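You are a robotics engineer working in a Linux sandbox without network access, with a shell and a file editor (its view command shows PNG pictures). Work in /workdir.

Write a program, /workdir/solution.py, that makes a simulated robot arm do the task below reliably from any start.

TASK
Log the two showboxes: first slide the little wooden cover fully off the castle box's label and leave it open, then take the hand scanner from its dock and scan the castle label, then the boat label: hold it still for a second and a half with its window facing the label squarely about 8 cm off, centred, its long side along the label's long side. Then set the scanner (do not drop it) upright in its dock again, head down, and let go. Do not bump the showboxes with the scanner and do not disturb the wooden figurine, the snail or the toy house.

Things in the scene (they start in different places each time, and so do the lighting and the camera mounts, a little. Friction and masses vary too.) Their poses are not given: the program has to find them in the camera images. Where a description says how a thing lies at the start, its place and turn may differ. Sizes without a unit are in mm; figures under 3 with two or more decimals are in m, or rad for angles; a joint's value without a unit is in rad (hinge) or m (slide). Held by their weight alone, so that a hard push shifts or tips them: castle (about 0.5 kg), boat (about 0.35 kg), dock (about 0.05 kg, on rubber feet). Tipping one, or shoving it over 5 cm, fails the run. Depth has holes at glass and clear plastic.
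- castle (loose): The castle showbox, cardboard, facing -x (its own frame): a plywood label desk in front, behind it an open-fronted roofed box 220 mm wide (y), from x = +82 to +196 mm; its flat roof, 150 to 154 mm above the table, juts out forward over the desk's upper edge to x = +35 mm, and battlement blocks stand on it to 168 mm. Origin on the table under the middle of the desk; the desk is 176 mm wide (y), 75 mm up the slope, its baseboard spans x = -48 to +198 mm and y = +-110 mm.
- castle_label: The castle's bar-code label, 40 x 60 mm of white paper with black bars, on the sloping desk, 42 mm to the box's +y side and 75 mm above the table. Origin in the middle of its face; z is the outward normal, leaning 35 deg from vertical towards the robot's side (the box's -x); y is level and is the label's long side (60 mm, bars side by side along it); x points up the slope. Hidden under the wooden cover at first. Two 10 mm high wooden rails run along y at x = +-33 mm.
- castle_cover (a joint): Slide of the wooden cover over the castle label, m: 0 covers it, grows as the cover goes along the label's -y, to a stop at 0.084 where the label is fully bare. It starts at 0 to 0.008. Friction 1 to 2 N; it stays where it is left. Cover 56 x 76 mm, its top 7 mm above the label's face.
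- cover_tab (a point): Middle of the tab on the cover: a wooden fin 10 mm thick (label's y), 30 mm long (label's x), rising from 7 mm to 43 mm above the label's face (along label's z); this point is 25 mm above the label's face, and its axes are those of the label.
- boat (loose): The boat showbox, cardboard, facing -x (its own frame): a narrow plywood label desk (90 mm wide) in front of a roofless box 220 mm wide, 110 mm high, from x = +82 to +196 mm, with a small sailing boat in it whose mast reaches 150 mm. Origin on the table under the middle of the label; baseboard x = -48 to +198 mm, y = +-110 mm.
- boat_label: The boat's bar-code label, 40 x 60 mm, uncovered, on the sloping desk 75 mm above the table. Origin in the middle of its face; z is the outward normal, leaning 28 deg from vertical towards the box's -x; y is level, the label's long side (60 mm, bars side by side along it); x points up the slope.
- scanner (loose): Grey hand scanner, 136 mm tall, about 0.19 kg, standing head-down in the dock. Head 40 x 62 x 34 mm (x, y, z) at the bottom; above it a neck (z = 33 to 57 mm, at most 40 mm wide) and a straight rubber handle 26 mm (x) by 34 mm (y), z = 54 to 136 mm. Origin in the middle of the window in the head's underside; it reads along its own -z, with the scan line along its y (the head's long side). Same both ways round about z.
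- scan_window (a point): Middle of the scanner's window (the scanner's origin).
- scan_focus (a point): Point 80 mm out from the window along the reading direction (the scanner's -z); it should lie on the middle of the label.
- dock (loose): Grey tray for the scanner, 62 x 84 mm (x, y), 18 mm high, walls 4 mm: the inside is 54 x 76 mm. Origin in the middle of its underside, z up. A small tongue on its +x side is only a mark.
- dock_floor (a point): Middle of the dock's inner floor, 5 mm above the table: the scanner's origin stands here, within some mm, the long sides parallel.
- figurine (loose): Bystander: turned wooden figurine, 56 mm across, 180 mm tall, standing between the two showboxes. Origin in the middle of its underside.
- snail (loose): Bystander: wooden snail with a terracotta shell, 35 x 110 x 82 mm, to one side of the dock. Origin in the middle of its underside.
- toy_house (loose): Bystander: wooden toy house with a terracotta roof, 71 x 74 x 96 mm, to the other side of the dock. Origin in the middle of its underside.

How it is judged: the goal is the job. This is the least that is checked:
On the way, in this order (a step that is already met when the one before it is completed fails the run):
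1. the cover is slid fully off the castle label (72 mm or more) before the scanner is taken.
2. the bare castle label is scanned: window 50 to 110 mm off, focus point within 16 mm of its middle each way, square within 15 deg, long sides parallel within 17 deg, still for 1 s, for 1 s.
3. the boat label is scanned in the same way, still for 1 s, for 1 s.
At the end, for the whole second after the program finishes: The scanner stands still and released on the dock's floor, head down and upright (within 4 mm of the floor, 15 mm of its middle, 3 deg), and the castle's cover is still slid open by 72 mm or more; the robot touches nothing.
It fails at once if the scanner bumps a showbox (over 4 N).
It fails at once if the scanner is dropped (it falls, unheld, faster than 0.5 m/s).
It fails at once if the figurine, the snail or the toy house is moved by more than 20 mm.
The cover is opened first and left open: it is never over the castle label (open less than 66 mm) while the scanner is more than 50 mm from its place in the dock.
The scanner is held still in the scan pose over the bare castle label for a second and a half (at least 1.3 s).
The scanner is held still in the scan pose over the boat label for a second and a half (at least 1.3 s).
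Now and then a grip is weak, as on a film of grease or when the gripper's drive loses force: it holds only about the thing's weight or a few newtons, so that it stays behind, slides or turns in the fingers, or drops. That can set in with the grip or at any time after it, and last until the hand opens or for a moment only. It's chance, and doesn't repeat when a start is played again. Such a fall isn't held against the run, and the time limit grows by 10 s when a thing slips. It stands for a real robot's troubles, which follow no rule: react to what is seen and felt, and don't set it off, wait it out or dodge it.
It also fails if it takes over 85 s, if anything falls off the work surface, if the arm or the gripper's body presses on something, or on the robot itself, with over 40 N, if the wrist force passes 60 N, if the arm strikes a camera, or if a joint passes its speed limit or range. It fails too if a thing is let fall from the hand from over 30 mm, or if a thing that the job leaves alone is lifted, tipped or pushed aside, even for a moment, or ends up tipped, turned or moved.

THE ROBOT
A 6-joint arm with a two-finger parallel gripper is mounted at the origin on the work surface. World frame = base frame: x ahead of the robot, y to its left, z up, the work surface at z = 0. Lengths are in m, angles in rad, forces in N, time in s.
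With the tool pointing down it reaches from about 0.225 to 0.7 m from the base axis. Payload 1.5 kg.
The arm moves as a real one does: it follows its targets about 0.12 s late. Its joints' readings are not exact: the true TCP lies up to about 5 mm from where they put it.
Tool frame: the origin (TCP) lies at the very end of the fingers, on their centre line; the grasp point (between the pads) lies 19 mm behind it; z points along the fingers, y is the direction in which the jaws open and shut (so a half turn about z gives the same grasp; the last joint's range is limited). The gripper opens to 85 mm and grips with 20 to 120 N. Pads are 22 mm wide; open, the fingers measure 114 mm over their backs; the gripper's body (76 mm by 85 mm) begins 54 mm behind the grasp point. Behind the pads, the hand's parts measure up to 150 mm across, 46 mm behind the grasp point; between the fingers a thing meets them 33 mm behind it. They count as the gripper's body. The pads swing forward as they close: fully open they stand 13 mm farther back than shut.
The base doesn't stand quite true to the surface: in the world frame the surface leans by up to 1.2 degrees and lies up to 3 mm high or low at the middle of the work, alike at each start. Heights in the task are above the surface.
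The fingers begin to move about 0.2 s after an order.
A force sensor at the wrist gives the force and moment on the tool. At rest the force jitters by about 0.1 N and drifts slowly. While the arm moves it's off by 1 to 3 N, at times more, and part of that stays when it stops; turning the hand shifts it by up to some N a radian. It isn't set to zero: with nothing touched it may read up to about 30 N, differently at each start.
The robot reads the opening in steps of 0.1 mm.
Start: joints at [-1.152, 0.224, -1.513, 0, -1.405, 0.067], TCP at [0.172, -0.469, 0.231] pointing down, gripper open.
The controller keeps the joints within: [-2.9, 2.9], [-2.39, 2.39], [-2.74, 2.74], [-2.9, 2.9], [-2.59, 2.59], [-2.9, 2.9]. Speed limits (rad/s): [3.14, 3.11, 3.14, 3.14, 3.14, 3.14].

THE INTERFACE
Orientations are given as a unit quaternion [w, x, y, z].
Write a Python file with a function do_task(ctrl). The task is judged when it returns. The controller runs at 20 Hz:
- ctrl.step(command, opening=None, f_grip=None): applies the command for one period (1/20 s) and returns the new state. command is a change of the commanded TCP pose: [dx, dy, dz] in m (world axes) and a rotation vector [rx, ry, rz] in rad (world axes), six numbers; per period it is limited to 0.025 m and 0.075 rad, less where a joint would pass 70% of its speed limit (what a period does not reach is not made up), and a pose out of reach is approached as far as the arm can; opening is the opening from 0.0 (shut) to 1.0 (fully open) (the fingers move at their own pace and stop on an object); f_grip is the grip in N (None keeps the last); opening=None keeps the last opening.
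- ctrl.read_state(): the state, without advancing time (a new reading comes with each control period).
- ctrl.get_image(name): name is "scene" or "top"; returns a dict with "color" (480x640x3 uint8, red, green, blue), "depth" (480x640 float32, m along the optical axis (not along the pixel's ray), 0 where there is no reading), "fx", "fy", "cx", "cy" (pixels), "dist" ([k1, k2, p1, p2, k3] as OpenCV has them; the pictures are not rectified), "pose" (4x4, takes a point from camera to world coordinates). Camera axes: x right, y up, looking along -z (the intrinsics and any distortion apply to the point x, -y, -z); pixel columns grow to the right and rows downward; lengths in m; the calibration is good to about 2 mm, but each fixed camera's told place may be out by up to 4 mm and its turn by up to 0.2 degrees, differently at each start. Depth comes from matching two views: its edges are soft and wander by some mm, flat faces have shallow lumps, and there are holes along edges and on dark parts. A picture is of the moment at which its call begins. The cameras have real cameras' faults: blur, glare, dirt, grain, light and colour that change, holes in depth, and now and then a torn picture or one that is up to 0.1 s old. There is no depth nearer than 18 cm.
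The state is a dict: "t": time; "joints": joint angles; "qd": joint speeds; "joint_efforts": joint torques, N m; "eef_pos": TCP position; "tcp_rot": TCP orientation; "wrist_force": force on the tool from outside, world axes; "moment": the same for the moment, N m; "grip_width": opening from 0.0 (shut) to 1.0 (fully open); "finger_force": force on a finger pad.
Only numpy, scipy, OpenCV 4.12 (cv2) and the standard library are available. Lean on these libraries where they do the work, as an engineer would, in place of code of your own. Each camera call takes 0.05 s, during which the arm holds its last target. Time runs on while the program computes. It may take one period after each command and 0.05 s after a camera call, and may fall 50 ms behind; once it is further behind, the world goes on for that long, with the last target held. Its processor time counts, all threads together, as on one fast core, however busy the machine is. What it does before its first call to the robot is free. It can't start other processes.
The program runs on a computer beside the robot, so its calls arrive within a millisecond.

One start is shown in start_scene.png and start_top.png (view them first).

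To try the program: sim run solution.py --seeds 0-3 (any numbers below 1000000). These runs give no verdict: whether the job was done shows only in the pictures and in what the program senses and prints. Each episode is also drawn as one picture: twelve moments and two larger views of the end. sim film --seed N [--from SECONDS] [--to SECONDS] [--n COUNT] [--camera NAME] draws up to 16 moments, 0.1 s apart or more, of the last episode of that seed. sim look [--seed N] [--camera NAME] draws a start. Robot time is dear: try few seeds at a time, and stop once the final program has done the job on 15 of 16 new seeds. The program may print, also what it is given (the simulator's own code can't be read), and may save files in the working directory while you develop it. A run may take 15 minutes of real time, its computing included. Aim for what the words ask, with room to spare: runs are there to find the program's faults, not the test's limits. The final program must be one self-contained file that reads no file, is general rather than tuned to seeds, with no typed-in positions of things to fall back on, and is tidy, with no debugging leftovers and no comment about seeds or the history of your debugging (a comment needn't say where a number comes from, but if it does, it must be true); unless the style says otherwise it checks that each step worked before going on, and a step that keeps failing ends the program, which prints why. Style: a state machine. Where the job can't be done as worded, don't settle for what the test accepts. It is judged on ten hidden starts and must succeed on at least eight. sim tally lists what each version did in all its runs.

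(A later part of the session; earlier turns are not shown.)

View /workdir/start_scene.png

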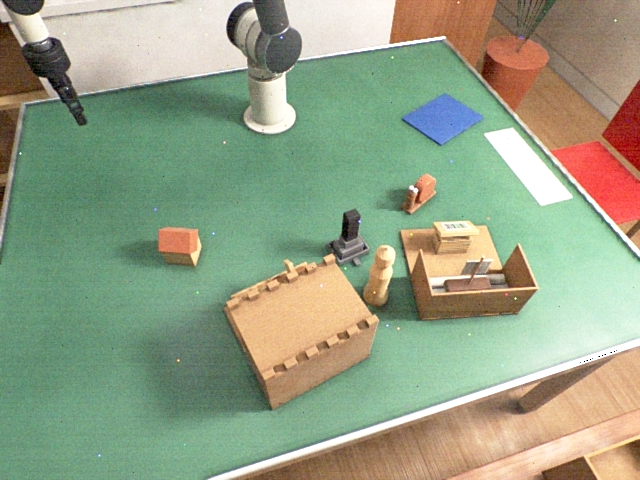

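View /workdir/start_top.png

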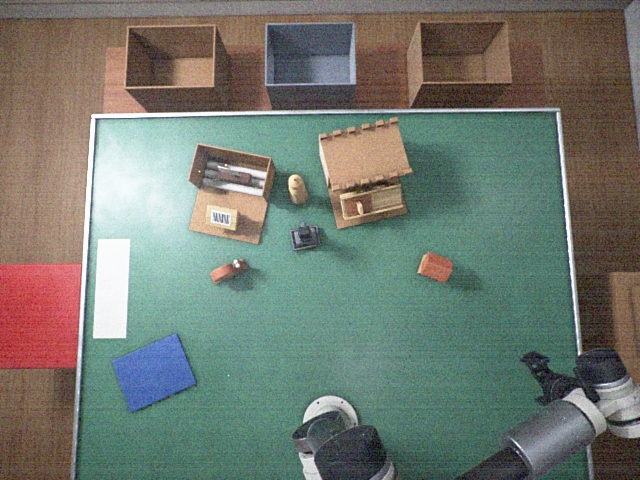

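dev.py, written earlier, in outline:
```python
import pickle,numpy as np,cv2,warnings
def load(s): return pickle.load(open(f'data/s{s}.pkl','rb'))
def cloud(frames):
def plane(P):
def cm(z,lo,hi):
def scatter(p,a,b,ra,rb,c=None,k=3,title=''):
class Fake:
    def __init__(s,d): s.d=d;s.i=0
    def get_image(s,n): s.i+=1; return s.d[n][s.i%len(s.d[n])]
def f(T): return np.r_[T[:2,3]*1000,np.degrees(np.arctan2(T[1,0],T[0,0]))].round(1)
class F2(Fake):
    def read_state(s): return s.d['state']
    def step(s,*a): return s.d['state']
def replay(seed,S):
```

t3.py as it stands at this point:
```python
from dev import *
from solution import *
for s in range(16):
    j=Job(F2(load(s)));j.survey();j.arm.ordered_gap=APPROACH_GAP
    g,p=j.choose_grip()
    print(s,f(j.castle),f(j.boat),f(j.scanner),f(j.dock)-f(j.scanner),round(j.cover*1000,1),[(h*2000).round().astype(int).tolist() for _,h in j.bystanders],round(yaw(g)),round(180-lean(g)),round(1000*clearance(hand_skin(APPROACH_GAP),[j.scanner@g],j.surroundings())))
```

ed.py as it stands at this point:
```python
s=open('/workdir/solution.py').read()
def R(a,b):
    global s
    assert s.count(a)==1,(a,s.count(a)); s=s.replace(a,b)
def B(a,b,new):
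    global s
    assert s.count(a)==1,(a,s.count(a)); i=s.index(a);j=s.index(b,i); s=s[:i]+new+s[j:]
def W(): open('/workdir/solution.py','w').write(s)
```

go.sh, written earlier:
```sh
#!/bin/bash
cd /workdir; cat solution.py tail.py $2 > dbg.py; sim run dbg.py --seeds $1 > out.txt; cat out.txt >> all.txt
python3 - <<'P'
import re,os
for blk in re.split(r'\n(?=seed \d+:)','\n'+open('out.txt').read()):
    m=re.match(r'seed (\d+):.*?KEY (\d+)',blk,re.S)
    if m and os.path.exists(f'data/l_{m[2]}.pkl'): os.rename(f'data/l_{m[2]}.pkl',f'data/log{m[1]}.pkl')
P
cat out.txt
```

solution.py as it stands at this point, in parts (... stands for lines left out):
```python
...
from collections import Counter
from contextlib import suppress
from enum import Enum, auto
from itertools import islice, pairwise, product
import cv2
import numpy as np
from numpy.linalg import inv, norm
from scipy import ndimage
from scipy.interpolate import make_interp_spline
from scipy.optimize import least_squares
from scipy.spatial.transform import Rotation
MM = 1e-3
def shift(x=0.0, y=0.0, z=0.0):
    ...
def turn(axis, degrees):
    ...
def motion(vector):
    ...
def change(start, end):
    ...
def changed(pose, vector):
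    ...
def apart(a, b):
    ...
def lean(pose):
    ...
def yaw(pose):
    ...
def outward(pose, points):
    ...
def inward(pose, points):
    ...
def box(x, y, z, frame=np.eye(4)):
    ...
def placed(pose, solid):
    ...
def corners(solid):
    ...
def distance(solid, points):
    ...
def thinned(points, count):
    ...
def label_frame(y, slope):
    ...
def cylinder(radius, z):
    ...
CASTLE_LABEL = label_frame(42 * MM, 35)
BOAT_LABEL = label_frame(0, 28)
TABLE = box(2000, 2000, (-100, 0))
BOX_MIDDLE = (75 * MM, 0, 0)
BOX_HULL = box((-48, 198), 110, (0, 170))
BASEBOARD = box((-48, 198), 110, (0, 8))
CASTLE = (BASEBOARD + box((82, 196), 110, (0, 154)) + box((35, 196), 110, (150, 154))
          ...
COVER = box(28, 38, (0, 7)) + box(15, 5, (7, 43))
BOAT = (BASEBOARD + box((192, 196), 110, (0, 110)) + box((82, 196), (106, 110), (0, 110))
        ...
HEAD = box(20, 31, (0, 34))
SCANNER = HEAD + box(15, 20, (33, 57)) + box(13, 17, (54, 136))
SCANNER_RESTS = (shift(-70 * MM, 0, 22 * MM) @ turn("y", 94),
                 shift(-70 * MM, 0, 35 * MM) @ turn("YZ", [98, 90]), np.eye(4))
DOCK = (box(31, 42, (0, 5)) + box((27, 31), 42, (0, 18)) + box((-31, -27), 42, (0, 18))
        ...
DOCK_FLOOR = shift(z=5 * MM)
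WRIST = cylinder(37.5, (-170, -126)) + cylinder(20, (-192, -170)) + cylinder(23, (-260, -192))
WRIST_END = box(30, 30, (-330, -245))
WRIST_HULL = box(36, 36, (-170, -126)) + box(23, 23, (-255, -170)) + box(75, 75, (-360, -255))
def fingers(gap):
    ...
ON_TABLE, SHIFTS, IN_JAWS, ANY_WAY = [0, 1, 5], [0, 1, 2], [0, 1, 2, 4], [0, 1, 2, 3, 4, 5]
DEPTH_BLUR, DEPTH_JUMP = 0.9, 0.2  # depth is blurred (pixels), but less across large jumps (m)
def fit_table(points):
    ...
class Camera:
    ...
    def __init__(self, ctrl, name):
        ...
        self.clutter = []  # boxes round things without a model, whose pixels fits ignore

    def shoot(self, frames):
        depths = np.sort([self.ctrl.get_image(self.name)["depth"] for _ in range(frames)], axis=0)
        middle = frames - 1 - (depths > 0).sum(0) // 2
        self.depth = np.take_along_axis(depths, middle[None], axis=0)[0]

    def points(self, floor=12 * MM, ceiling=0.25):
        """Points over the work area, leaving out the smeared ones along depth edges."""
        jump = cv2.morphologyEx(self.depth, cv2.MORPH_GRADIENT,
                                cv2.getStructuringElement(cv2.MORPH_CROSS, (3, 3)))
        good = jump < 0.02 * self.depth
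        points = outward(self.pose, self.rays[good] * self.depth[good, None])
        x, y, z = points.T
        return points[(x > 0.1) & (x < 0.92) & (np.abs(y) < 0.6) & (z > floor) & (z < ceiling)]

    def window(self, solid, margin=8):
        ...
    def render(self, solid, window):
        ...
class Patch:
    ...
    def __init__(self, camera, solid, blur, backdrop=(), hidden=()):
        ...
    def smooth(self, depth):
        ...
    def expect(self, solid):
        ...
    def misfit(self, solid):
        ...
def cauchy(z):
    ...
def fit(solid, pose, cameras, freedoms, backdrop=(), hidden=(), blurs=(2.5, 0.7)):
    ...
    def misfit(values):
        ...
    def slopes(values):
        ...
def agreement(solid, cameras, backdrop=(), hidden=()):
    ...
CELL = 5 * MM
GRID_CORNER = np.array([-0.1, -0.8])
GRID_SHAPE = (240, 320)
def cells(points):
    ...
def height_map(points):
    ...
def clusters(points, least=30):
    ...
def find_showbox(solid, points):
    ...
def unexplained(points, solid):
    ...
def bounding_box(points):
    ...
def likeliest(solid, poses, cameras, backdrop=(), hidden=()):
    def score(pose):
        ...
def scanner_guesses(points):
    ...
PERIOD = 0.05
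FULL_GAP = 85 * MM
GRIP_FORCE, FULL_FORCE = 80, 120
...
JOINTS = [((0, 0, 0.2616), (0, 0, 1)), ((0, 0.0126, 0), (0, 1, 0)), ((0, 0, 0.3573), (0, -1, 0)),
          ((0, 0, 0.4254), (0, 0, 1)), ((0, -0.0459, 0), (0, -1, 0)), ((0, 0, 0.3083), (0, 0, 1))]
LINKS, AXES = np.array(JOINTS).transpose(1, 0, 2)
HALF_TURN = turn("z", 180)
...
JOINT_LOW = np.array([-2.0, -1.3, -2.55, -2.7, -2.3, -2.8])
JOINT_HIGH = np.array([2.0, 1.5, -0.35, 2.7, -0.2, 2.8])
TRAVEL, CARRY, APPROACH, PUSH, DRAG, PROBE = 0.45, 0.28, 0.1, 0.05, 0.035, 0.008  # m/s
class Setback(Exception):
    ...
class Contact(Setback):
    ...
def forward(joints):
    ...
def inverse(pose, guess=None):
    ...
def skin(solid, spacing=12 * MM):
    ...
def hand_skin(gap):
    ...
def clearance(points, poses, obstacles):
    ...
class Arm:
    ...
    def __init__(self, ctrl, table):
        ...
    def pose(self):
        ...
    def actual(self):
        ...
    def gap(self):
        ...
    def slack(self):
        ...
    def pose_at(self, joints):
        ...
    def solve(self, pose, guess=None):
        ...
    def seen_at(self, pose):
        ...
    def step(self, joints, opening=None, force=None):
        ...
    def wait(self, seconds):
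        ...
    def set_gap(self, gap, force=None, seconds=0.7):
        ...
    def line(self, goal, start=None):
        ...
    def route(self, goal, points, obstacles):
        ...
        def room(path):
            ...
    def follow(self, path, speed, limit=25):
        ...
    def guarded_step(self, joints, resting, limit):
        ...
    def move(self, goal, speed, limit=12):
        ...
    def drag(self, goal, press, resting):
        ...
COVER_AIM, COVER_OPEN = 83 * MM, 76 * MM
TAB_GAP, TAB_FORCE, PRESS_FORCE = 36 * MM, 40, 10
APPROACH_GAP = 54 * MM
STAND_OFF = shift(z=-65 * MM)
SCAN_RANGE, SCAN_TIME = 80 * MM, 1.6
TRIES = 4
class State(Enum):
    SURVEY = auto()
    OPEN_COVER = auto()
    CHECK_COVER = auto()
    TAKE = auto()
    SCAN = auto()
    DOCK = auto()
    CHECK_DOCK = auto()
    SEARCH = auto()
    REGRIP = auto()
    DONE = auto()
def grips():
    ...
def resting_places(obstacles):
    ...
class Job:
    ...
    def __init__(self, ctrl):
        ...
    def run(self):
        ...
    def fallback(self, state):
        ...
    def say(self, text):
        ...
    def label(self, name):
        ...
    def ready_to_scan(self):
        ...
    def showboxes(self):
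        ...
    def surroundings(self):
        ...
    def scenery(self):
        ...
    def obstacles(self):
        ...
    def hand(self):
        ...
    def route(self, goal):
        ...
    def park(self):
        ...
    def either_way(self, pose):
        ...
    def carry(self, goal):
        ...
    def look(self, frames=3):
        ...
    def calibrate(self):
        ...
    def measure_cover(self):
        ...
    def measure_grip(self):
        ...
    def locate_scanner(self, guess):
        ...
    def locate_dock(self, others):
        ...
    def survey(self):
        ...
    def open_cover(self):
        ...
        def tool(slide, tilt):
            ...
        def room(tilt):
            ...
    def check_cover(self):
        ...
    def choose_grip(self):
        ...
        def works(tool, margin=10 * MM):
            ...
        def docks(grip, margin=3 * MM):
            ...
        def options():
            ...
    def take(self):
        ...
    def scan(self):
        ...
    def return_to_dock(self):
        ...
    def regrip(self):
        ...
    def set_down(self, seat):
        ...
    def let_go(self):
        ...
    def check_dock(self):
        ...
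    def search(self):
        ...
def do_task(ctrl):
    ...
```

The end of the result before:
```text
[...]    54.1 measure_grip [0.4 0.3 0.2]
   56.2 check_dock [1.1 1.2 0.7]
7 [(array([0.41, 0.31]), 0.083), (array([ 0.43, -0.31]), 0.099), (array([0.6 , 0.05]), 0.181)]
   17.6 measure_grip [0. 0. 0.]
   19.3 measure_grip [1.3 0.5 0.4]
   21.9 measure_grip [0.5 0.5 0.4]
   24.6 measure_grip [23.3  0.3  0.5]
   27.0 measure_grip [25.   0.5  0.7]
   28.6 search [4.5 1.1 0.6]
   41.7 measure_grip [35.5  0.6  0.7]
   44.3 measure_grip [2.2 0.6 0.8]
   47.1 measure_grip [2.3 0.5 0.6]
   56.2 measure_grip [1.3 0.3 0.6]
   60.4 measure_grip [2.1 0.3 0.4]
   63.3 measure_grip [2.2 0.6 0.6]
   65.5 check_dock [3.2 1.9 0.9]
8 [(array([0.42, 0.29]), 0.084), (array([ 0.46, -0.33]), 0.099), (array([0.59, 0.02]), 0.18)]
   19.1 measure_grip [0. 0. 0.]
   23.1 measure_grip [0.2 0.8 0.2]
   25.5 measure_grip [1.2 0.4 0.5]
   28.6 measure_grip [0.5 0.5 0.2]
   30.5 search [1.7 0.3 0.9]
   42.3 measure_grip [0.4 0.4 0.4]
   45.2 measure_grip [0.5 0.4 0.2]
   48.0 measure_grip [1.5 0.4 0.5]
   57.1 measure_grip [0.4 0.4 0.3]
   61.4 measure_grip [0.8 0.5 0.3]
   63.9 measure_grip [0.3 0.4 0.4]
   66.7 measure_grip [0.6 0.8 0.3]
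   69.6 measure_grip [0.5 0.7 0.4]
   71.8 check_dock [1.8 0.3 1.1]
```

```bash
cd /workdir; ./go.sh 5,11,12 | grep -v calibrate; sim tally | tail -2; cat > t3.py <<'E'
from dev import *
from solution import *
for s in range(16):
    j=Job(F2(load(s)));j.survey();L=j.label('castle');nb=j.bystanders+placed(j.scanner,SCANNER);o=[]
    for tilt in(0,8,16):
        sw=[L@shift(0,-y,.019)@turn('YX',[tilt,180])@shift(z=-b) for y in np.linspace(0,.083,4) for b in(0,.045)]
        o.append((round(clearance(hand_skin(TAB_GAP),sw,nb)*1000),round(clearance(hand_skin(TAB_GAP),sw,placed(j.castle,CASTLE[2:15]))*1000)))
    g=next(grips());P=np.vstack([outward(g,hand_skin(.026)),skin(SCANNER)])
    print(s,o,[round(1000*clearance(P,[j.label(n)@shift(z=.08)],j.surroundings())) for n in('castle','boat')])
E
python3 t3.py
```

```bash
cd /workdir; wc solution.py; sed -n '/^# -* the job/,$p' solution.py
```

```text
seed 5: ran (35.51 s, 2.61 s of it while the program computed)
  peaks (forces smoothed over 0.04 s; joint_speed as a share of its limit): {'wrist_N': 14.43, 'joint_speed': 0.41}
  printed:
          . 1.6 measure_cover 0.8 [ 533.7 -169.9    0.    -6.1    0. ] (1.0, 381)
          . 1.8 survey [549.9  41.3   5.   -3.4   0. ] [547.1  39.7   0.   -5.4   0. ] 3 (0.99, 882)
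          . 11.9 measure_cover 82.1 [ 536.1 -170.8    0.    -6.1    0. ] (1.0, 371)
     11.3 s  cover open by 82 mm
          . 16.8 measure_grip [-0.6  0.1 -0.6] [ 0.   0.2 -0. ] 32.8 (1.0, 171)
     16.8 s  scanner taken
          . 18.7 measure_grip [-0.3  0.1  0.2] [ 0.  -0.1 -0. ] 32.8 (1.0, 780)
          . 21.1 measure_grip [-0.4  0.1 -0.6] [-0.   0.2 -0. ] 32.8 (1.0, 785)
     21.1 s  castle scanned, seen 2 mm and 0 deg from the ideal pose
          . 23.7 measure_grip [ 1.5 -1.6 -1.2] [-0.  -0.3 -0. ] 32.8 (1.0, 811)
          . 26.1 measure_grip [ 0.   0.1 -0.2] [0.  0.2 0. ] 32.8 (1.0, 788)
     26.1 s  boat scanned, seen 0 mm and 0 deg from the ideal pose
          . 28.2 measure_grip [-0.8  1.8  1.6] [-0.   0.6  0. ] 32.8 (1.0, 265)
          . 31.4 measure_grip [-0.5 -1.  -2.2] [-0. -0.  0.] 32.8 (1.0, 104)
     33.2 s  scanner docked, seen 1 mm from the middle
          . 33.6 check_dock [547.8  38.5   5.  -11.1   0. ] [547.1  39.7   0.   -5.4   0. ] (0.99, 595)
          . 34.1 measure_cover 82.2 [ 536.1 -170.6    0.    -6.2    0. ] (1.0, 385)
     33.2 s  cover open by 82 mm
     33.2 s  done
    KEY 36616870
seed 11: ran (41.69 s, 2.89 s of it while the program computed)
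  peaks (forces smoothed over 0.04 s; joint_speed as a share of its limit): {'wrist_N': 23.35, 'joint_speed': 0.49}
  printed:
          . 1.7 measure_cover 1.1 [534.5 249.6   0.  -13.3   0. ] (1.0, 342)
          . 1.9 survey [ 550.9 -105.7    5.     9.5    0. ] [ 552.7 -102.8    0.    10.3    0. ] 3 (1.0, 1259)
          . 13.1 measure_cover 79.4 [535.4 250.    0.  -13.3   0. ] (1.0, 319)
     12.6 s  cover open by 79 mm
          . 19.6 measure_grip [-1.7  1.  -1.3] [-0.4  0.  -0. ] 24.9 (1.0, 386)
     19.6 s  scanner taken
          . 23.5 measure_grip [ 1.3 -3.6 -0.3] [-0.1  0.  -0. ] 24.9 (1.0, 751)
          . 26.0 measure_grip [-0.7  0.2 -1. ] [ 0.3 -0.  -0. ] 24.9 (1.0, 755)
     26.0 s  castle scanned, seen 2 mm and 0 deg from the ideal pose
          . 30.1 measure_grip [-0.   1.8  1.4] [-0. -0. -0.] 24.9 (1.0, 813)
          . 32.6 measure_grip [-0.2 -1.3 -0.5] [-1. -0.  0.] 24.9 (1.0, 814)
     32.6 s  boat scanned, seen 3 mm and 1 deg from the ideal pose
          . 34.4 measure_grip [-0.3  2.6  0.5] [ 1. -0. -0.] 24.9 (1.0, 395)
          . 37.6 measure_grip [ 1.3 -1.1 -3.7] [-1.5  0.  -0. ] 24.9 (1.0, 311)
     39.5 s  scanner docked, seen 1 mm from the middle
          . 39.8 check_dock [ 553.  -103.8    5.     8.5    0. ] [ 552.7 -102.8    0.    10.3    0. ] (1.0, 774)
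          . 40.3 measure_cover 79.9 [535.6 249.9   0.  -13.4   0. ] (1.0, 327)
     39.5 s  cover open by 80 mm
     39.5 s  done
    KEY 36315559
seed 12: ran (40.43 s, 3.13 s of it while the program computed)
  peaks (forces smoothed over 0.04 s; joint_speed as a share of its limit): {'wrist_N': 14.53, 'joint_speed': 0.31}
  printed:
          . 1.6 measure_cover 2.5 [ 546.8 -197.7    0.    -9.3    0. ] (1.0, 383)
          . 1.8 survey [ 424.2 -206.7    5.   -27.7    0. ] [ 426.6 -206.     0.   -28.1    0. ] 3 (1.0, 1258)
          . 11.9 measure_cover 80.9 [ 548.7 -198.7    0.    -9.5    0. ] (1.0, 360)
     11.3 s  cover open by 81 mm
          . 17.4 measure_grip [-1.5 -0.3 -2. ] [-0.2  0.   0. ] 24.8 (1.0, 361)
     17.4 s  scanner taken
          . 19.2 measure_grip [ 0.  -0.9  1.8] [-0.2  0.   0. ] 24.8 (1.0, 789)
          . 21.6 measure_grip [-0.   0.6 -0.2] [ 0.4 -0.  -0. ] 24.8 (1.0, 786)
     21.6 s  castle scanned, seen 1 mm and 0 deg from the ideal pose
          . 24.4 measure_grip [ 1.7 -2.7 -0.8] [-0.8  0.  -0. ] 24.8 (1.0, 719)
          . 26.9 measure_grip [-0.6 -0.1 -0.8] [-0.3 -0.  -0. ] 24.8 (1.0, 689)
     26.9 s  boat scanned, seen 1 mm and 0 deg from the ideal pose
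          . 30.3 measure_grip [0.2 3.9 1.5] [ 1.3 -0.  -0. ] 24.8 (1.0, 394)
          . 33.4 measure_grip [-0.5  1.2 -2.5] [ 0.8 -0.   0. ] 24.8 (1.0, 298)
     35.3 s  scanner docked, seen 2 mm from the middle
          . 35.6 check_dock [ 425.2 -204.8    5.   -28.3    0. ] [ 426.6 -206.     0.   -28.1    0. ] (1.0, 827)
          . 36.1 measure_cover 80.9 [ 548.7 -198.7    0.    -9.5    0. ] (1.0, 98)
          . 39.1 measure_cover 81.0 [ 548.7 -198.7    0.    -9.5    0. ] (1.0, 382)
     38.5 s  cover open by 81 mm
     38.5 s  done
    KEY 37480668
seed 5 drawn, picture: /workdir/pics/film_31_5.png
seed 11 drawn, picture: /workdir/pics/film_31_11.png
seed 12 drawn, picture: /workdir/pics/film_31_12.png
3 run
version 8, dbg.py: 3 runs, on seeds 5,11-12; peak wrist force 23 N, highest fall 0 mm, largest shift of a thing to be left alone 0 mm
The program as it stands hasn't run.
0 [(4, 50), (9, 50), (23, 45)] [37, 50]
1 [(50, 50), (50, 50), (50, 45)] [37, 50]
2 [(50, 50), (50, 50), (50, 45)] [37, 50]
3 [(24, 50), (24, 50), (24, 45)] [37, 50]
4 [(28, 50), (27, 50), (27, 45)] [37, 50]
5 [(50, 50), (50, 50), (50, 45)] [37, 50]
6 [(50, 50), (50, 50), (50, 45)] [37, 50]
7 [(28, 50), (28, 50), (28, 45)] [37, 50]
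8 [(50, 50), (50, 50), (50, 45)] [37, 50]
9 [(50, 50), (50, 50), (50, 45)] [37, 50]
10 [(34, 50), (50, 50), (50, 45)] [37, 50]
11 [(41, 50), (47, 50), (50, 45)] [37, 50]
12 [(25, 50), (38, 50), (45, 45)] [37, 50]
13 [(50, 50), (50, 50), (50, 45)] [37, 50]
14 [(50, 50), (50, 50), (50, 45)] [37, 50]
15 [(50, 50), (50, 50), (50, 45)] [37, 50]
```

```text
 1032  5141 44779 solution.py
# ---------------------------------------------------------------- the job

COVER_AIM, COVER_OPEN = 83 * MM, 76 * MM
TAB_GAP, TAB_FORCE, PRESS_FORCE = 36 * MM, 40, 10
APPROACH_GAP = 54 * MM
STAND_OFF = shift(z=-65 * MM)
SCAN_RANGE, SCAN_TIME = 80 * MM, 1.6
TRIES = 4


class State(Enum):
    SURVEY = auto()
    OPEN_COVER = auto()
    CHECK_COVER = auto()
    TAKE = auto()
    SCAN = auto()
    DOCK = auto()
    CHECK_DOCK = auto()
    SEARCH = auto()
    REGRIP = auto()
    DONE = auto()


def grips():
    """Poses of the tool on the handle, in the scanner's frame, the most secure first.

    Jaws across the handle's thin side come first: a scanner tilted towards a label then
    rests on a pad. The slanted grips are for a scanner that has fallen over.
    """
    for slant in (0, 15, 45, 35, 55, 90, 70, 110, 130):
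        depths = (0,) if slant < 30 else (11, 6, 1)
        places = (93,) if slant < 60 else (93, 72, 118)
        for place, depth, spin, tilt in product(places, depths, (90, -90, 0, 180), {slant, -slant}):
            yield shift(z=place * MM) @ turn("ZXY", [spin, 180, tilt]) @ shift(z=depth * MM)


def resting_places(obstacles):
    """Poses of the scanner, lying or standing, on the most open spots of the table."""
    spots = np.array([outward(turn("z", bearing), (radius, 0, 0))
                      for bearing in range(-45, 46, 15) for radius in (0.35, 0.45)])
    for spot in spots[np.argsort(-distance(obstacles, spots))[:3]]:
        for rest, heading in product(SCANNER_RESTS, range(0, 360, 45)):
            yield shift(*spot) @ turn("z", heading) @ rest


class Job:
    """The state machine: each state's method returns the next state or raises Setback."""

    def __init__(self, ctrl):
        self.top, self.scene = self.cameras = [Camera(ctrl, name) for name in ("top", "scene")]
        table = changed(self.top.table, change(self.top.table, self.scene.table) / 2)
        self.arm = Arm(ctrl, table)
        self.castle = self.boat = self.dock = self.scanner = None
        self.held = None  # the scanner's pose in the tool frame
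        self.stopover = None  # where to rest a scanner whose grip will not do for the dock
        self.cover = 0.0
        self.bystanders = []
        self.unscanned = ["castle", "boat"]
        self.failures = Counter()

    def run(self):
        steps = {State.SURVEY: self.survey, State.OPEN_COVER: self.open_cover,
                 State.CHECK_COVER: self.check_cover, State.TAKE: self.take,
                 State.SCAN: self.scan, State.DOCK: self.return_to_dock,
                 State.CHECK_DOCK: self.check_dock, State.SEARCH: self.search,
                 State.REGRIP: self.regrip}
        state = State.SURVEY
        while state is not State.DONE:
            try:
                state = steps[state]()
            except Setback as why:
                self.failures[state] += 1
                self.say(f"{state.name} failed: {why}")
                if self.failures[state] == TRIES:
                    self.say(f"giving up: {state.name} keeps failing")
                    if self.arm.holding and state is not State.DOCK:
                        with suppress(Setback):
                            self.return_to_dock()
                    return
                state = self.fallback(state)
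        self.say("done")

    def fallback(self, state):
        if self.arm.holding:
            return State.DOCK if self.stopover is None else State.REGRIP
        return {State.SURVEY: State.SURVEY, State.OPEN_COVER: State.CHECK_COVER,
                State.CHECK_COVER: State.OPEN_COVER,
                State.TAKE: State.CHECK_DOCK}.get(state, State.SEARCH)

    def say(self, text):
        print(f"{self.arm.state['t']:5.1f} s  {text}")

    # What is known of the scene.

    def label(self, name):
        return self.castle @ CASTLE_LABEL if name == "castle" else self.boat @ BOAT_LABEL

    def ready_to_scan(self):
        return bool(self.unscanned) and self.cover >= COVER_OPEN

    def showboxes(self):
        return (placed(self.castle, CASTLE) + placed(self.boat, BOAT)
                + placed(self.label("castle") @ shift(y=-self.cover), COVER))

    def surroundings(self):
        return self.showboxes() + self.bystanders

    def scenery(self):
        """What the scanner is seen against, and what may hide it."""
        return self.showboxes() + placed(self.dock, DOCK), self.hand()

    def obstacles(self):
        standing = [] if self.arm.holding or self.scanner is None else placed(self.scanner, SCANNER)
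        return self.surroundings() + placed(self.dock, DOCK) + standing + TABLE

    def hand(self):
        return placed(self.arm.actual, fingers(self.arm.gap) + WRIST_HULL)

    def route(self, goal):
        points = hand_skin(self.arm.ordered_gap or self.arm.gap)
        if self.arm.holding:
            points = np.vstack([points, outward(self.held, skin(SCANNER))])
        if clearance(points, [goal], self.obstacles()) < 4 * MM:
            raise Setback("no room for the hand")
        return self.arm.route(goal, points, self.obstacles())

    def park(self):
        self.arm.follow(self.route(self.arm.home), TRAVEL)

    def either_way(self, pose):
        """The two ways round for the held scanner to take a pose, the nearer first."""
        return sorted((pose, pose @ HALF_TURN),
                      key=lambda way: apart(way, self.arm.pose @ self.held)[1])

    def carry(self, goal):
        """Bring the scanner to a pose, either way round; returns the one taken."""
        for way in self.either_way(goal):
            try:
                path = self.route(way @ inv(self.held))
            except Setback:
                continue
            self.arm.follow(path, CARRY)
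            return way
        raise Setback("no way there with this grip")

    # Looking.

    def look(self, frames=3):
        for camera in self.cameras:
            camera.shoot(frames)

    def calibrate(self):
        """Tie the arm to the cameras here, by the wrist in the scene camera's last picture."""
        tool = self.arm.actual
        hidden = placed(tool, fingers(self.arm.gap) + WRIST_END)
        seen = fit(WRIST, tool, [self.scene], SHIFTS, hidden=hidden, blurs=(1.5, 0.7))
        share, pixels = agreement(placed(seen, WRIST), [self.scene], hidden=hidden)
        if share > 0.9 and pixels > 500 and apart(seen, tool)[0] < 15 * MM:
            self.arm.seen_at(seen)

    def measure_cover(self):
        """Update how far the cover is open; False if it is out of sight."""
        label, castle = self.label("castle"), placed(self.castle, CASTLE)
        guesses = [label @ shift(y=-slide * MM) for slide in range(0, 85, 7)]
        seen = likeliest(COVER, guesses, self.cameras, castle)
        seen = fit(COVER, seen, self.cameras, [1], castle, self.hand())
        share, pixels = agreement(placed(seen, COVER), self.cameras, castle, self.hand())
        if share < 0.7 or pixels < 100:
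            return False
        self.cover = -inward(label, seen[:3, 3])[1]
        return True

    def measure_grip(self):
        """Update the scanner's pose in the hand from new pictures; True if it has slipped.

        Only the head shows a slide along the handle, so with the head hidden nothing changes.
        """
        self.look(2)
        self.calibrate()
        tool, solid = self.arm.actual, placed(self.held, SCANNER)
        scenery = self.scenery()
        seen = fit(solid, tool, self.cameras, IN_JAWS, *scenery)
        if agreement(placed(seen, solid), self.cameras, *scenery)[0] < 0.85:
            guesses = [tool @ turn("y", swing) @ shift(z=slide * MM)
                       for swing in range(-45, 46, 15) for slide in (0, 15, 30)]
            seen = likeliest(solid, guesses + [seen], self.cameras, *scenery)
            seen = fit(solid, seen, self.cameras, ANY_WAY, *scenery)
        share, pixels = agreement(placed(seen @ self.held, HEAD), self.cameras, *scenery)
        self.arm.wait(PERIOD)
        if share < 0.7 or pixels < 100:
            return share < 0.7
        before, self.held = self.held, inv(tool) @ seen @ self.held
        slide, swing = apart(before, self.held)
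        return slide > 6 * MM or swing > 6

    def locate_scanner(self, guess):
        scenery = self.scenery()
        seen = fit(SCANNER, guess, self.cameras, ANY_WAY, *scenery)
        share, pixels = agreement(placed(seen, SCANNER), self.cameras, *scenery)
        if share < 0.75 or pixels < 150:
            raise Setback("the scanner is not recognised")
        self.scanner = seen

    def locate_dock(self, others):
        """Update the dock's pose, also if it has been knocked aside."""
        others = others + self.showboxes()
        if agreement(placed(self.dock, DOCK), self.cameras, others)[0] < 0.8:
            offsets = np.arange(-48, 49, 12) * MM
            guesses = [self.dock @ shift(x, y) @ turn("z", angle)
                       for x, y, angle in product(offsets, offsets, (-25, 0, 25))]
            self.dock = likeliest(DOCK, guesses, [self.top])
        self.dock = fit(DOCK, self.dock, self.cameras, ON_TABLE, others)

    def survey(self):
        self.look(5)
        points = np.vstack([camera.points(ceiling=0.2) for camera in self.cameras])
        rough = [find_showbox(solid, points) for solid in (CASTLE, BOAT)]
        from_top, from_scene = ([fit(solid, pose, [camera], ON_TABLE)
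                                 for solid, pose in zip((CASTLE, BOAT), rough)]
                                for camera in self.cameras)
        mismatch = np.mean([outward(a, BOX_MIDDLE) - outward(b, BOX_MIDDLE)
                            for a, b in zip(from_top, from_scene)], axis=0)
        if norm(mismatch) > 20 * MM:
            raise Setback("the cameras disagree about the showboxes")
        self.top.pose[:3, 3] -= mismatch / 2
        self.scene.pose[:3, 3] += mismatch / 2
        self.castle, self.boat = (changed(a, change(a, b) / 2)
                                  for a, b in zip(from_top, from_scene))
        if not self.measure_cover():
            raise Setback("the cover is not seen")

        points = np.vstack([camera.points(ceiling=0.2) for camera in self.cameras])
        known = placed(self.castle, BOX_HULL) + placed(self.boat, BOX_HULL)
        docked = DOCK + placed(DOCK_FLOOR, SCANNER)
        guesses = [shift(*np.median(top[:, :2], axis=0)) @ turn("z", yaw)
                   for top in unexplained(points[points[:, 2] > 0.125], known)
                   for yaw in range(-90, 90, 15)]
        if not guesses:
            raise Setback("the scanner is not seen")
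        both = fit(docked, likeliest(docked, guesses, self.cameras), self.cameras, ON_TABLE)
        known += placed(both, box(45, 50, (0, 145)))
        self.bystanders = sum(map(bounding_box, unexplained(points, known)), [])
        self.top.clutter = self.scene.clutter = self.bystanders
        self.scanner = fit(SCANNER, both @ DOCK_FLOOR, self.cameras, ON_TABLE, placed(both, DOCK))
        self.dock = fit(DOCK, both, self.cameras, ON_TABLE, placed(self.scanner, SCANNER))
        for name, solid in (("castle", placed(self.castle, CASTLE)),
                            ("boat", placed(self.boat, BOAT)),
                            ("scanner", placed(self.scanner, SCANNER))):
            share, pixels = agreement(solid, self.cameras)
            if share < 0.75 or pixels < 150:
                raise Setback(f"the {name} is not recognised")
        return State.OPEN_COVER

    # The cover.

    def open_cover(self):
        """Pinch the tab and slide it, bearing down so that the castle is not dragged along."""
        def tool(slide, tilt):
            return self.label("castle") @ shift(0, -slide, 19 * MM) @ turn("YX", [tilt, 180])

        def room(tilt):
            sweep = [tool(slide, tilt) @ shift(z=-back)
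                     for slide in np.linspace(self.cover, COVER_AIM, 4) for back in (0, 45 * MM)]
            return min(clearance(hand_skin(TAB_GAP), sweep, neighbours), 20 * MM)

        neighbours = self.bystanders + placed(self.scanner, SCANNER)
        tilt = max((0, 8, 16), key=room)
        start, back = tool(self.cover, tilt), shift(z=-45 * MM)
        self.arm.set_gap(TAB_GAP, seconds=PERIOD)
        self.arm.follow(self.route(start @ back), TRAVEL)
        self.scene.shoot(3)
        self.calibrate()
        self.arm.move(start @ shift(z=-32 * MM), APPROACH)
        try:
            self.arm.move(start, APPROACH, limit=8)
            resting = self.arm.wait(0.15)
            self.arm.set_gap(0, TAB_FORCE, 0.5)
            if not 7 * MM < self.arm.gap < 14 * MM:
                raise Setback(f"the fingers closed to {self.arm.gap / MM:.0f} mm")
            self.arm.drag(tool(COVER_AIM, tilt), PRESS_FORCE, resting)
        finally:
            self.arm.set_gap(TAB_GAP, seconds=0.5)
            self.arm.move(self.arm.pose @ back, APPROACH, limit=40)
        return State.CHECK_COVER

    def check_cover(self):
        for out_of_the_way in (False, True):
            if out_of_the_way:
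                self.park()
            self.look()
            self.castle = fit(CASTLE, self.castle, self.cameras, ON_TABLE, hidden=self.hand())
            if self.measure_cover():
                break
        else:
            raise Setback("the cover is not seen")
        if self.cover < COVER_OPEN:
            raise Setback(f"the cover is only {self.cover / MM:.0f} mm open")
        self.say(f"cover open by {self.cover / MM:.0f} mm")
        return State.TAKE if self.unscanned else State.DONE

    # The scanner.

    def choose_grip(self):
        """A grip that suits both the scanner's place and the dock, or else a stopover.

        Returns the grip, the path towards it and the stopover (None if there is no need).
        """
        points, around = hand_skin(APPROACH_GAP), self.surroundings()
        dock, seat = placed(self.dock, DOCK), self.dock @ DOCK_FLOOR

        def works(tool, margin=10 * MM):
            poses = [tool, tool @ shift(z=-30 * MM), tool @ STAND_OFF]
            if (180 - lean(tool) > 62 or clearance(points, [tool], dock + TABLE) < 3 * MM
                    or clearance(points, poses, around) < margin):
                return False
            try:
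                self.arm.solve(poses[-1], self.arm.solve(tool))
            except Setback:
                return False
            return True

        def docks(grip, margin=3 * MM):
            return any(works(way @ grip, margin) for way in (seat, seat @ HALF_TURN))

        def options():
            for margin, grip in product((10 * MM, 3 * MM), grips()):
                if works(self.scanner @ grip, margin) and docks(grip, margin):
                    yield grip, None
            next_grips = list(filter(docks, grips()))
            places = [place for place in resting_places(around + dock)
                      if any(works(place @ grip) for grip in next_grips)]
            places.sort(key=lambda place: apart(place, self.scanner)[1])
            for margin, grip in product((10 * MM, 3 * MM), grips()):
                if works(self.scanner @ grip, margin):
                    yield from islice(((grip, p) for p in places if works(p @ grip)), 1)

        for grip, stopover in options():
            with suppress(Setback):
                return grip, self.route(self.scanner @ grip @ STAND_OFF), stopover
        raise Setback("the scanner lies where the hand cannot grip it")

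    def take(self):
        self.arm.set_gap(APPROACH_GAP, seconds=PERIOD)
        grip, path, self.stopover = self.choose_grip()
        self.arm.follow(path, TRAVEL)
        self.scene.shoot(3)
        self.calibrate()
        self.arm.move(self.scanner @ grip @ shift(z=-55 * MM), APPROACH)
        try:
            self.arm.move(self.scanner @ grip, APPROACH, limit=8)
            self.arm.set_gap(0, GRIP_FORCE)
            if not 22 * MM < self.arm.gap < 38 * MM:
                raise Setback(f"the fingers closed to {self.arm.gap / MM:.0f} mm")
            if self.arm.slack:
                raise Setback("the grip is weak")
        except Setback:
            self.let_go()
            raise
        self.held, self.arm.holding = inv(grip), True
        self.arm.move(shift(z=22 * MM) @ self.arm.pose, APPROACH, limit=30)
        if self.measure_grip():
            raise Setback("the scanner slid in the fingers")
        self.say("scanner taken")
        if self.stopover is not None:
            return State.REGRIP
        return State.SCAN if self.ready_to_scan() else State.DOCK

    def scan(self):
        name = self.unscanned[0]
        goal = self.carry(self.label(name) @ shift(z=SCAN_RANGE))
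        if self.measure_grip():
            raise Setback("the scanner slid in the fingers")
        self.arm.move(goal @ inv(self.held), PUSH)
        self.arm.wait(SCAN_TIME)
        slipped = self.measure_grip()
        focus = shift(z=-SCAN_RANGE)
        miss, skew = apart(goal @ focus, self.arm.pose @ self.held @ focus)
        if slipped or miss > 8 * MM or skew > 6:
            raise Setback(f"the scanner did not stay on the {name} label")
        self.say(f"{name} scanned, seen {miss / MM:.0f} mm and {skew:.0f} deg from the ideal pose")
        self.unscanned.pop(0)
        return State.SCAN if self.unscanned else State.DOCK

    def return_to_dock(self):
        try:
            self.set_down(self.dock @ DOCK_FLOOR)
        except Setback:
            self.look()
            self.locate_dock(placed(self.arm.actual @ self.held, SCANNER) + self.hand())
            raise
        return State.CHECK_DOCK

    def regrip(self):
        self.set_down(self.stopover)
        self.look()
        self.locate_scanner(self.scanner)
        return State.TAKE

    def set_down(self, seat):
        """Lower the scanner until its support is felt, and only then let go."""
        above, now = shift(z=30 * MM), self.arm.pose @ self.held
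        if norm((now - seat)[:2, 3]) < 10 * MM and apart(now, self.either_way(seat)[0])[1] < 12:
            seat = self.either_way(seat)[0]
        else:
            seat = inv(above) @ self.carry(above @ seat)
        self.measure_grip()
        tool = seat @ inv(self.held)
        height = np.clip((self.arm.pose - tool)[2, 3], 4 * MM, 22 * MM)
        self.arm.move(shift(z=height) @ tool, PUSH)
        free = self.arm.wait(0.15)[2]
        with suppress(Contact):
            self.arm.move(shift(z=4 * MM) @ tool, DRAG, limit=5)
            self.arm.move(shift(z=-12 * MM) @ tool, PROBE, limit=2.5)
        supported = self.arm.wait(0.15)[2] - free > 1.5
        self.measure_grip()
        self.scanner = self.arm.actual @ self.held
        if not supported or (self.scanner - seat)[2, 3] > 7 * MM:
            self.arm.move(above @ tool, APPROACH, limit=40)
            raise Setback("no support was felt where it should be")
        self.let_go()

    def let_go(self):
        self.arm.holding = False
        self.arm.set_gap(APPROACH_GAP)
        self.arm.move(self.arm.pose @ STAND_OFF, APPROACH, limit=30)

    def check_dock(self):
        self.look()
        self.locate_scanner(self.scanner)
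        x, y, z = inward(self.dock @ DOCK_FLOOR, self.scanner[:3, 3])
        if np.hypot(x, y) > 11 * MM or abs(z) > 4 * MM or lean(self.scanner) > 4:
            raise Setback("the scanner is not seen standing in the dock")
        twist = yaw(inv(self.dock) @ self.scanner)
        self.scanner = self.dock @ DOCK_FLOOR @ shift(x, y) @ turn("z", twist)
        self.say(f"scanner docked, seen {np.hypot(x, y) / MM:.0f} mm from the middle")
        return State.TAKE if self.ready_to_scan() else State.CHECK_COVER

    def search(self):
        """Find the scanner anew, wherever it stands or lies, with the arm out of the way."""
        self.scanner = None
        self.arm.move(shift(z=40 * MM) @ self.arm.pose, CARRY, limit=30)
        self.park()
        self.look()
        self.castle = fit(CASTLE, self.castle, self.cameras, ON_TABLE)
        self.boat = fit(BOAT, self.boat, self.cameras, ON_TABLE)
        self.measure_cover()
        points = np.vstack([camera.points(ceiling=0.21) for camera in self.cameras])
        known = self.showboxes() + placed(self.dock, DOCK)
        groups = unexplained(points, known + self.bystanders)
        if not groups:
            raise Setback("the scanner is nowhere to be seen")
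        poses = [fit(SCANNER, guess, self.cameras, ANY_WAY, known, blurs=(4, 1.5))
                 for guess in scanner_guesses(max(groups, key=len))]
        pose = likeliest(SCANNER, poses, self.cameras, known)
        self.locate_dock(placed(pose, SCANNER))
        self.locate_scanner(pose)
        self.say(f"scanner found, {lean(self.scanner):.0f} deg from upright")
        return State.TAKE


def do_task(ctrl):
    cv2.setNumThreads(1)
    Job(ctrl).run()
```

```bash
cd /workdir; python3 - <<'E'
from ed import *
import ed
R('self.look(2)','self.look()')
R('''        tilt = max((0, 8, 16), key=room)
''','''        tilt = max((0, 8, 16, 24), key=room)
        if room(tilt) < 0:
            raise Setback("no room for the hand at the cover")
''')
R('''        if self.measure_grip():
            raise Setback("the scanner slid in the fingers")
        self.say("scanner taken")''','''        if self.measure_grip():
            stayed_behind = apart(self.arm.actual @ self.held, self.scanner)[0] < 5 * MM
            if stayed_behind:
                with suppress(Contact):
                    self.arm.move(self.scanner @ grip, 2 * PROBE, limit=4)
                self.let_go()
            raise Setback("the scanner slid in the fingers")
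        self.say("scanner taken")''')
B('''        x, y, z = inward(self.dock @ DOCK_FLOOR''','        return State.TAKE if self.ready','''        if not self.docked():
            raise Setback("the scanner is not seen standing in the dock")
        x, y, _ = inward(self.dock, self.scanner[:3, 3])
        twist = yaw(inv(self.dock) @ self.scanner)
        self.scanner = self.dock @ DOCK_FLOOR @ shift(x, y) @ turn("z", twist)
        self.say(f"scanner docked, seen {np.hypot(x, y) / MM:.0f} mm from the middle")
''')
R('''    def showboxes(self):''','''    def docked(self):
        x, y, z = inward(self.dock @ DOCK_FLOOR, self.scanner[:3, 3])
        return np.hypot(x, y) < 11 * MM and abs(z) < 4 * MM and lean(self.scanner) < 4

    def showboxes(self):''')
R('''deg from upright")
        return State.TAKE''','''deg from upright")
        return State.CHECK_DOCK if self.docked() else State.TAKE''')
R('''    def survey(self):
        self.look(5)
        points = np.vstack([camera.points(ceiling=0.2) for camera in self.cameras])
''','''    def find_showboxes(self):
        """Find both showboxes in each camera, and bring the two cameras into line by them."""
        points = self.cloud()
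''')
R('''        if not self.measure_cover():
            raise Setback("the cover is not seen")

        points = np.vstack([camera.points(ceiling=0.2) for camera in self.cameras])
''','''
    def find_small_things(self):
        """Find the docked scanner by its handle; whatever else stands about is a bystander."""
        points = self.cloud()
''')
R('''        for name, solid in (("castle",''','''
    # The states.

    def survey(self):
        self.look(5)
        self.find_showboxes()
        if not self.measure_cover():
            raise Setback("the cover is not seen")
        self.find_small_things()
        for name, solid in (("castle",''')
R('    # The cover.\n\n','');R('    # The scanner.\n\n','')
R('''        points = np.vstack([camera.points(ceiling=0.21) for camera in self.cameras])
''','')
R('unexplained(points, known + self.bystanders)','unexplained(self.cloud(), known + self.bystanders)')
R('''    def calibrate(self):''','''    def cloud(self):
        return np.vstack([camera.points(floor=12 * MM, ceiling=0.2) for camera in self.cameras])

    def calibrate(self):''')
R('def points(self, floor=12 * MM, ceiling=0.25):','def points(self, floor, ceiling):')
R('''@ turn("z", yaw)
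                   for top''','''@ turn("z", angle)
                   for top''');R('for yaw in range(-90, 90, 15)','for angle in range(-90, 90, 15)')
import re
ed.s=re.sub(r'\byaw\b(?!\()','angle',ed.s)
B('        for out_of_the_way in','        if self.cover < COVER_OPEN','''        def in_sight():
            self.look()
            self.castle = fit(CASTLE, self.castle, self.cameras, ON_TABLE, hidden=self.hand())
            return self.measure_cover()

        if not in_sight():
            self.park()
            if not in_sight():
                raise Setback("the cover is not seen")
''')
W()
s=ed.s
for n in set(re.findall(r'def (\w+)',s)+re.findall(r'\b[A-Z_]{3,}\b',s)):
    if len(re.findall(r'\b'+n+r'\b',s))<2: print('unused',n)
print([i for i,l in enumerate(s.split('\n')) if len(l)>100])
E
cat > t8.py <<'E'
from dev import *
from solution import *
o=[]
for s in (1,2,7,10,13):
    d=load(s);j=Job(F2(d));j.survey();col=[]
    for cam,sol in((j.top,box(20,30,(0,.01),j.label('boat'))),(j.scene,box(20,30,(0,.01),j.label('boat'))),(j.top,box(28,38,(7,7.01),j.label('castle')@shift(y=-j.cover)))):
        C=np.mean([f['color'] for f in d[cam.name]],0).astype(np.uint8)[:,:,::-1]
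        px=cv2.projectPoints(inward(cam.pose,corners(sol)),np.zeros(3),np.zeros(3),*cam.lens)[0][:,0];x,y=px.mean(0).astype(int)-25
        im=cv2.resize(C[y:y+50,x:x+50],None,fx=6,fy=6,interpolation=cv2.INTER_CUBIC)
        cv2.polylines(im,[cv2.convexHull(((px-[x,y]+.5)*6).astype(np.int32))],True,(255,0,0),1);col.append(im)
    o.append(np.vstack(col))
cv2.imwrite('a.png',np.hstack(o))
E
python3 t8.py; sim run solution.py --seeds 100-103
```

View /workdir/a.png

```text
unused TCP
unused ZXY
unused do_task
unused MORPH_CROSS
unused TM_SQDIFF
unused MORPH_GRADIENT
[]
seed 100: ran (46.13 s, 3.18 s of it while the program computed)
  peaks (forces smoothed over 0.04 s; joint_speed as a share of its limit): {'wrist_N': 19.1, 'joint_speed': 0.43}
  printed:
     14.8 s  cover open by 85 mm
     21.9 s  scanner taken
     27.5 s  castle scanned, seen 1 mm and 0 deg from the ideal pose
     33.2 s  boat scanned, seen 1 mm and 0 deg from the ideal pose
     40.6 s  scanner docked, seen 0 mm from the middle
     44.4 s  cover open by 85 mm
     44.4 s  done
seed 101: ran (39.28 s, 2.77 s of it while the program computed)
  peaks (forces smoothed over 0.04 s; joint_speed as a share of its limit): {'wrist_N': 14.12, 'joint_speed': 0.28}
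  printed:
     11.2 s  cover open by 83 mm
     17.8 s  scanner taken
     24.2 s  castle scanned, seen 1 mm and 0 deg from the ideal pose
     30.1 s  boat scanned, seen 1 mm and 0 deg from the ideal pose
     37.1 s  scanner docked, seen 2 mm from the middle
     37.1 s  cover open by 83 mm
     37.1 s  done
seed 102: ran (39.01 s, 2.61 s of it while the program computed)
  peaks (forces smoothed over 0.04 s; joint_speed as a share of its limit): {'wrist_N': 29.19, 'joint_speed': 0.49}
  printed:
     12.1 s  cover open by 84 mm
     18.8 s  scanner taken
     24.2 s  castle scanned, seen 2 mm and 1 deg from the ideal pose
     29.9 s  boat scanned, seen 2 mm and 1 deg from the ideal pose
     36.9 s  scanner docked, seen 0 mm from the middle
     36.9 s  cover open by 84 mm
     36.9 s  done
seed 103: ran (37.56 s, 3.01 s of it while the program computed)
  peaks (forces smoothed over 0.04 s; joint_speed as a share of its limit): {'wrist_N': 16.59, 'joint_speed': 0.43}
  printed:
     11.2 s  cover open by 83 mm
     17.6 s  scanner taken
     23.1 s  castle scanned, seen 1 mm and 0 deg from the ideal pose
     28.1 s  boat scanned, seen 0 mm and 0 deg from the ideal pose
     35.3 s  scanner docked, seen 2 mm from the middle
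     35.3 s  cover open by 83 mm
     35.3 s  done
seed 100 drawn, picture: /workdir/pics/film_35_100.png
seed 101 drawn, picture: /workdir/pics/film_35_101.png
seed 102 drawn, picture: /workdir/pics/film_35_102.png
seed 103 drawn, picture: /workdir/pics/film_35_103.png
4 run
```

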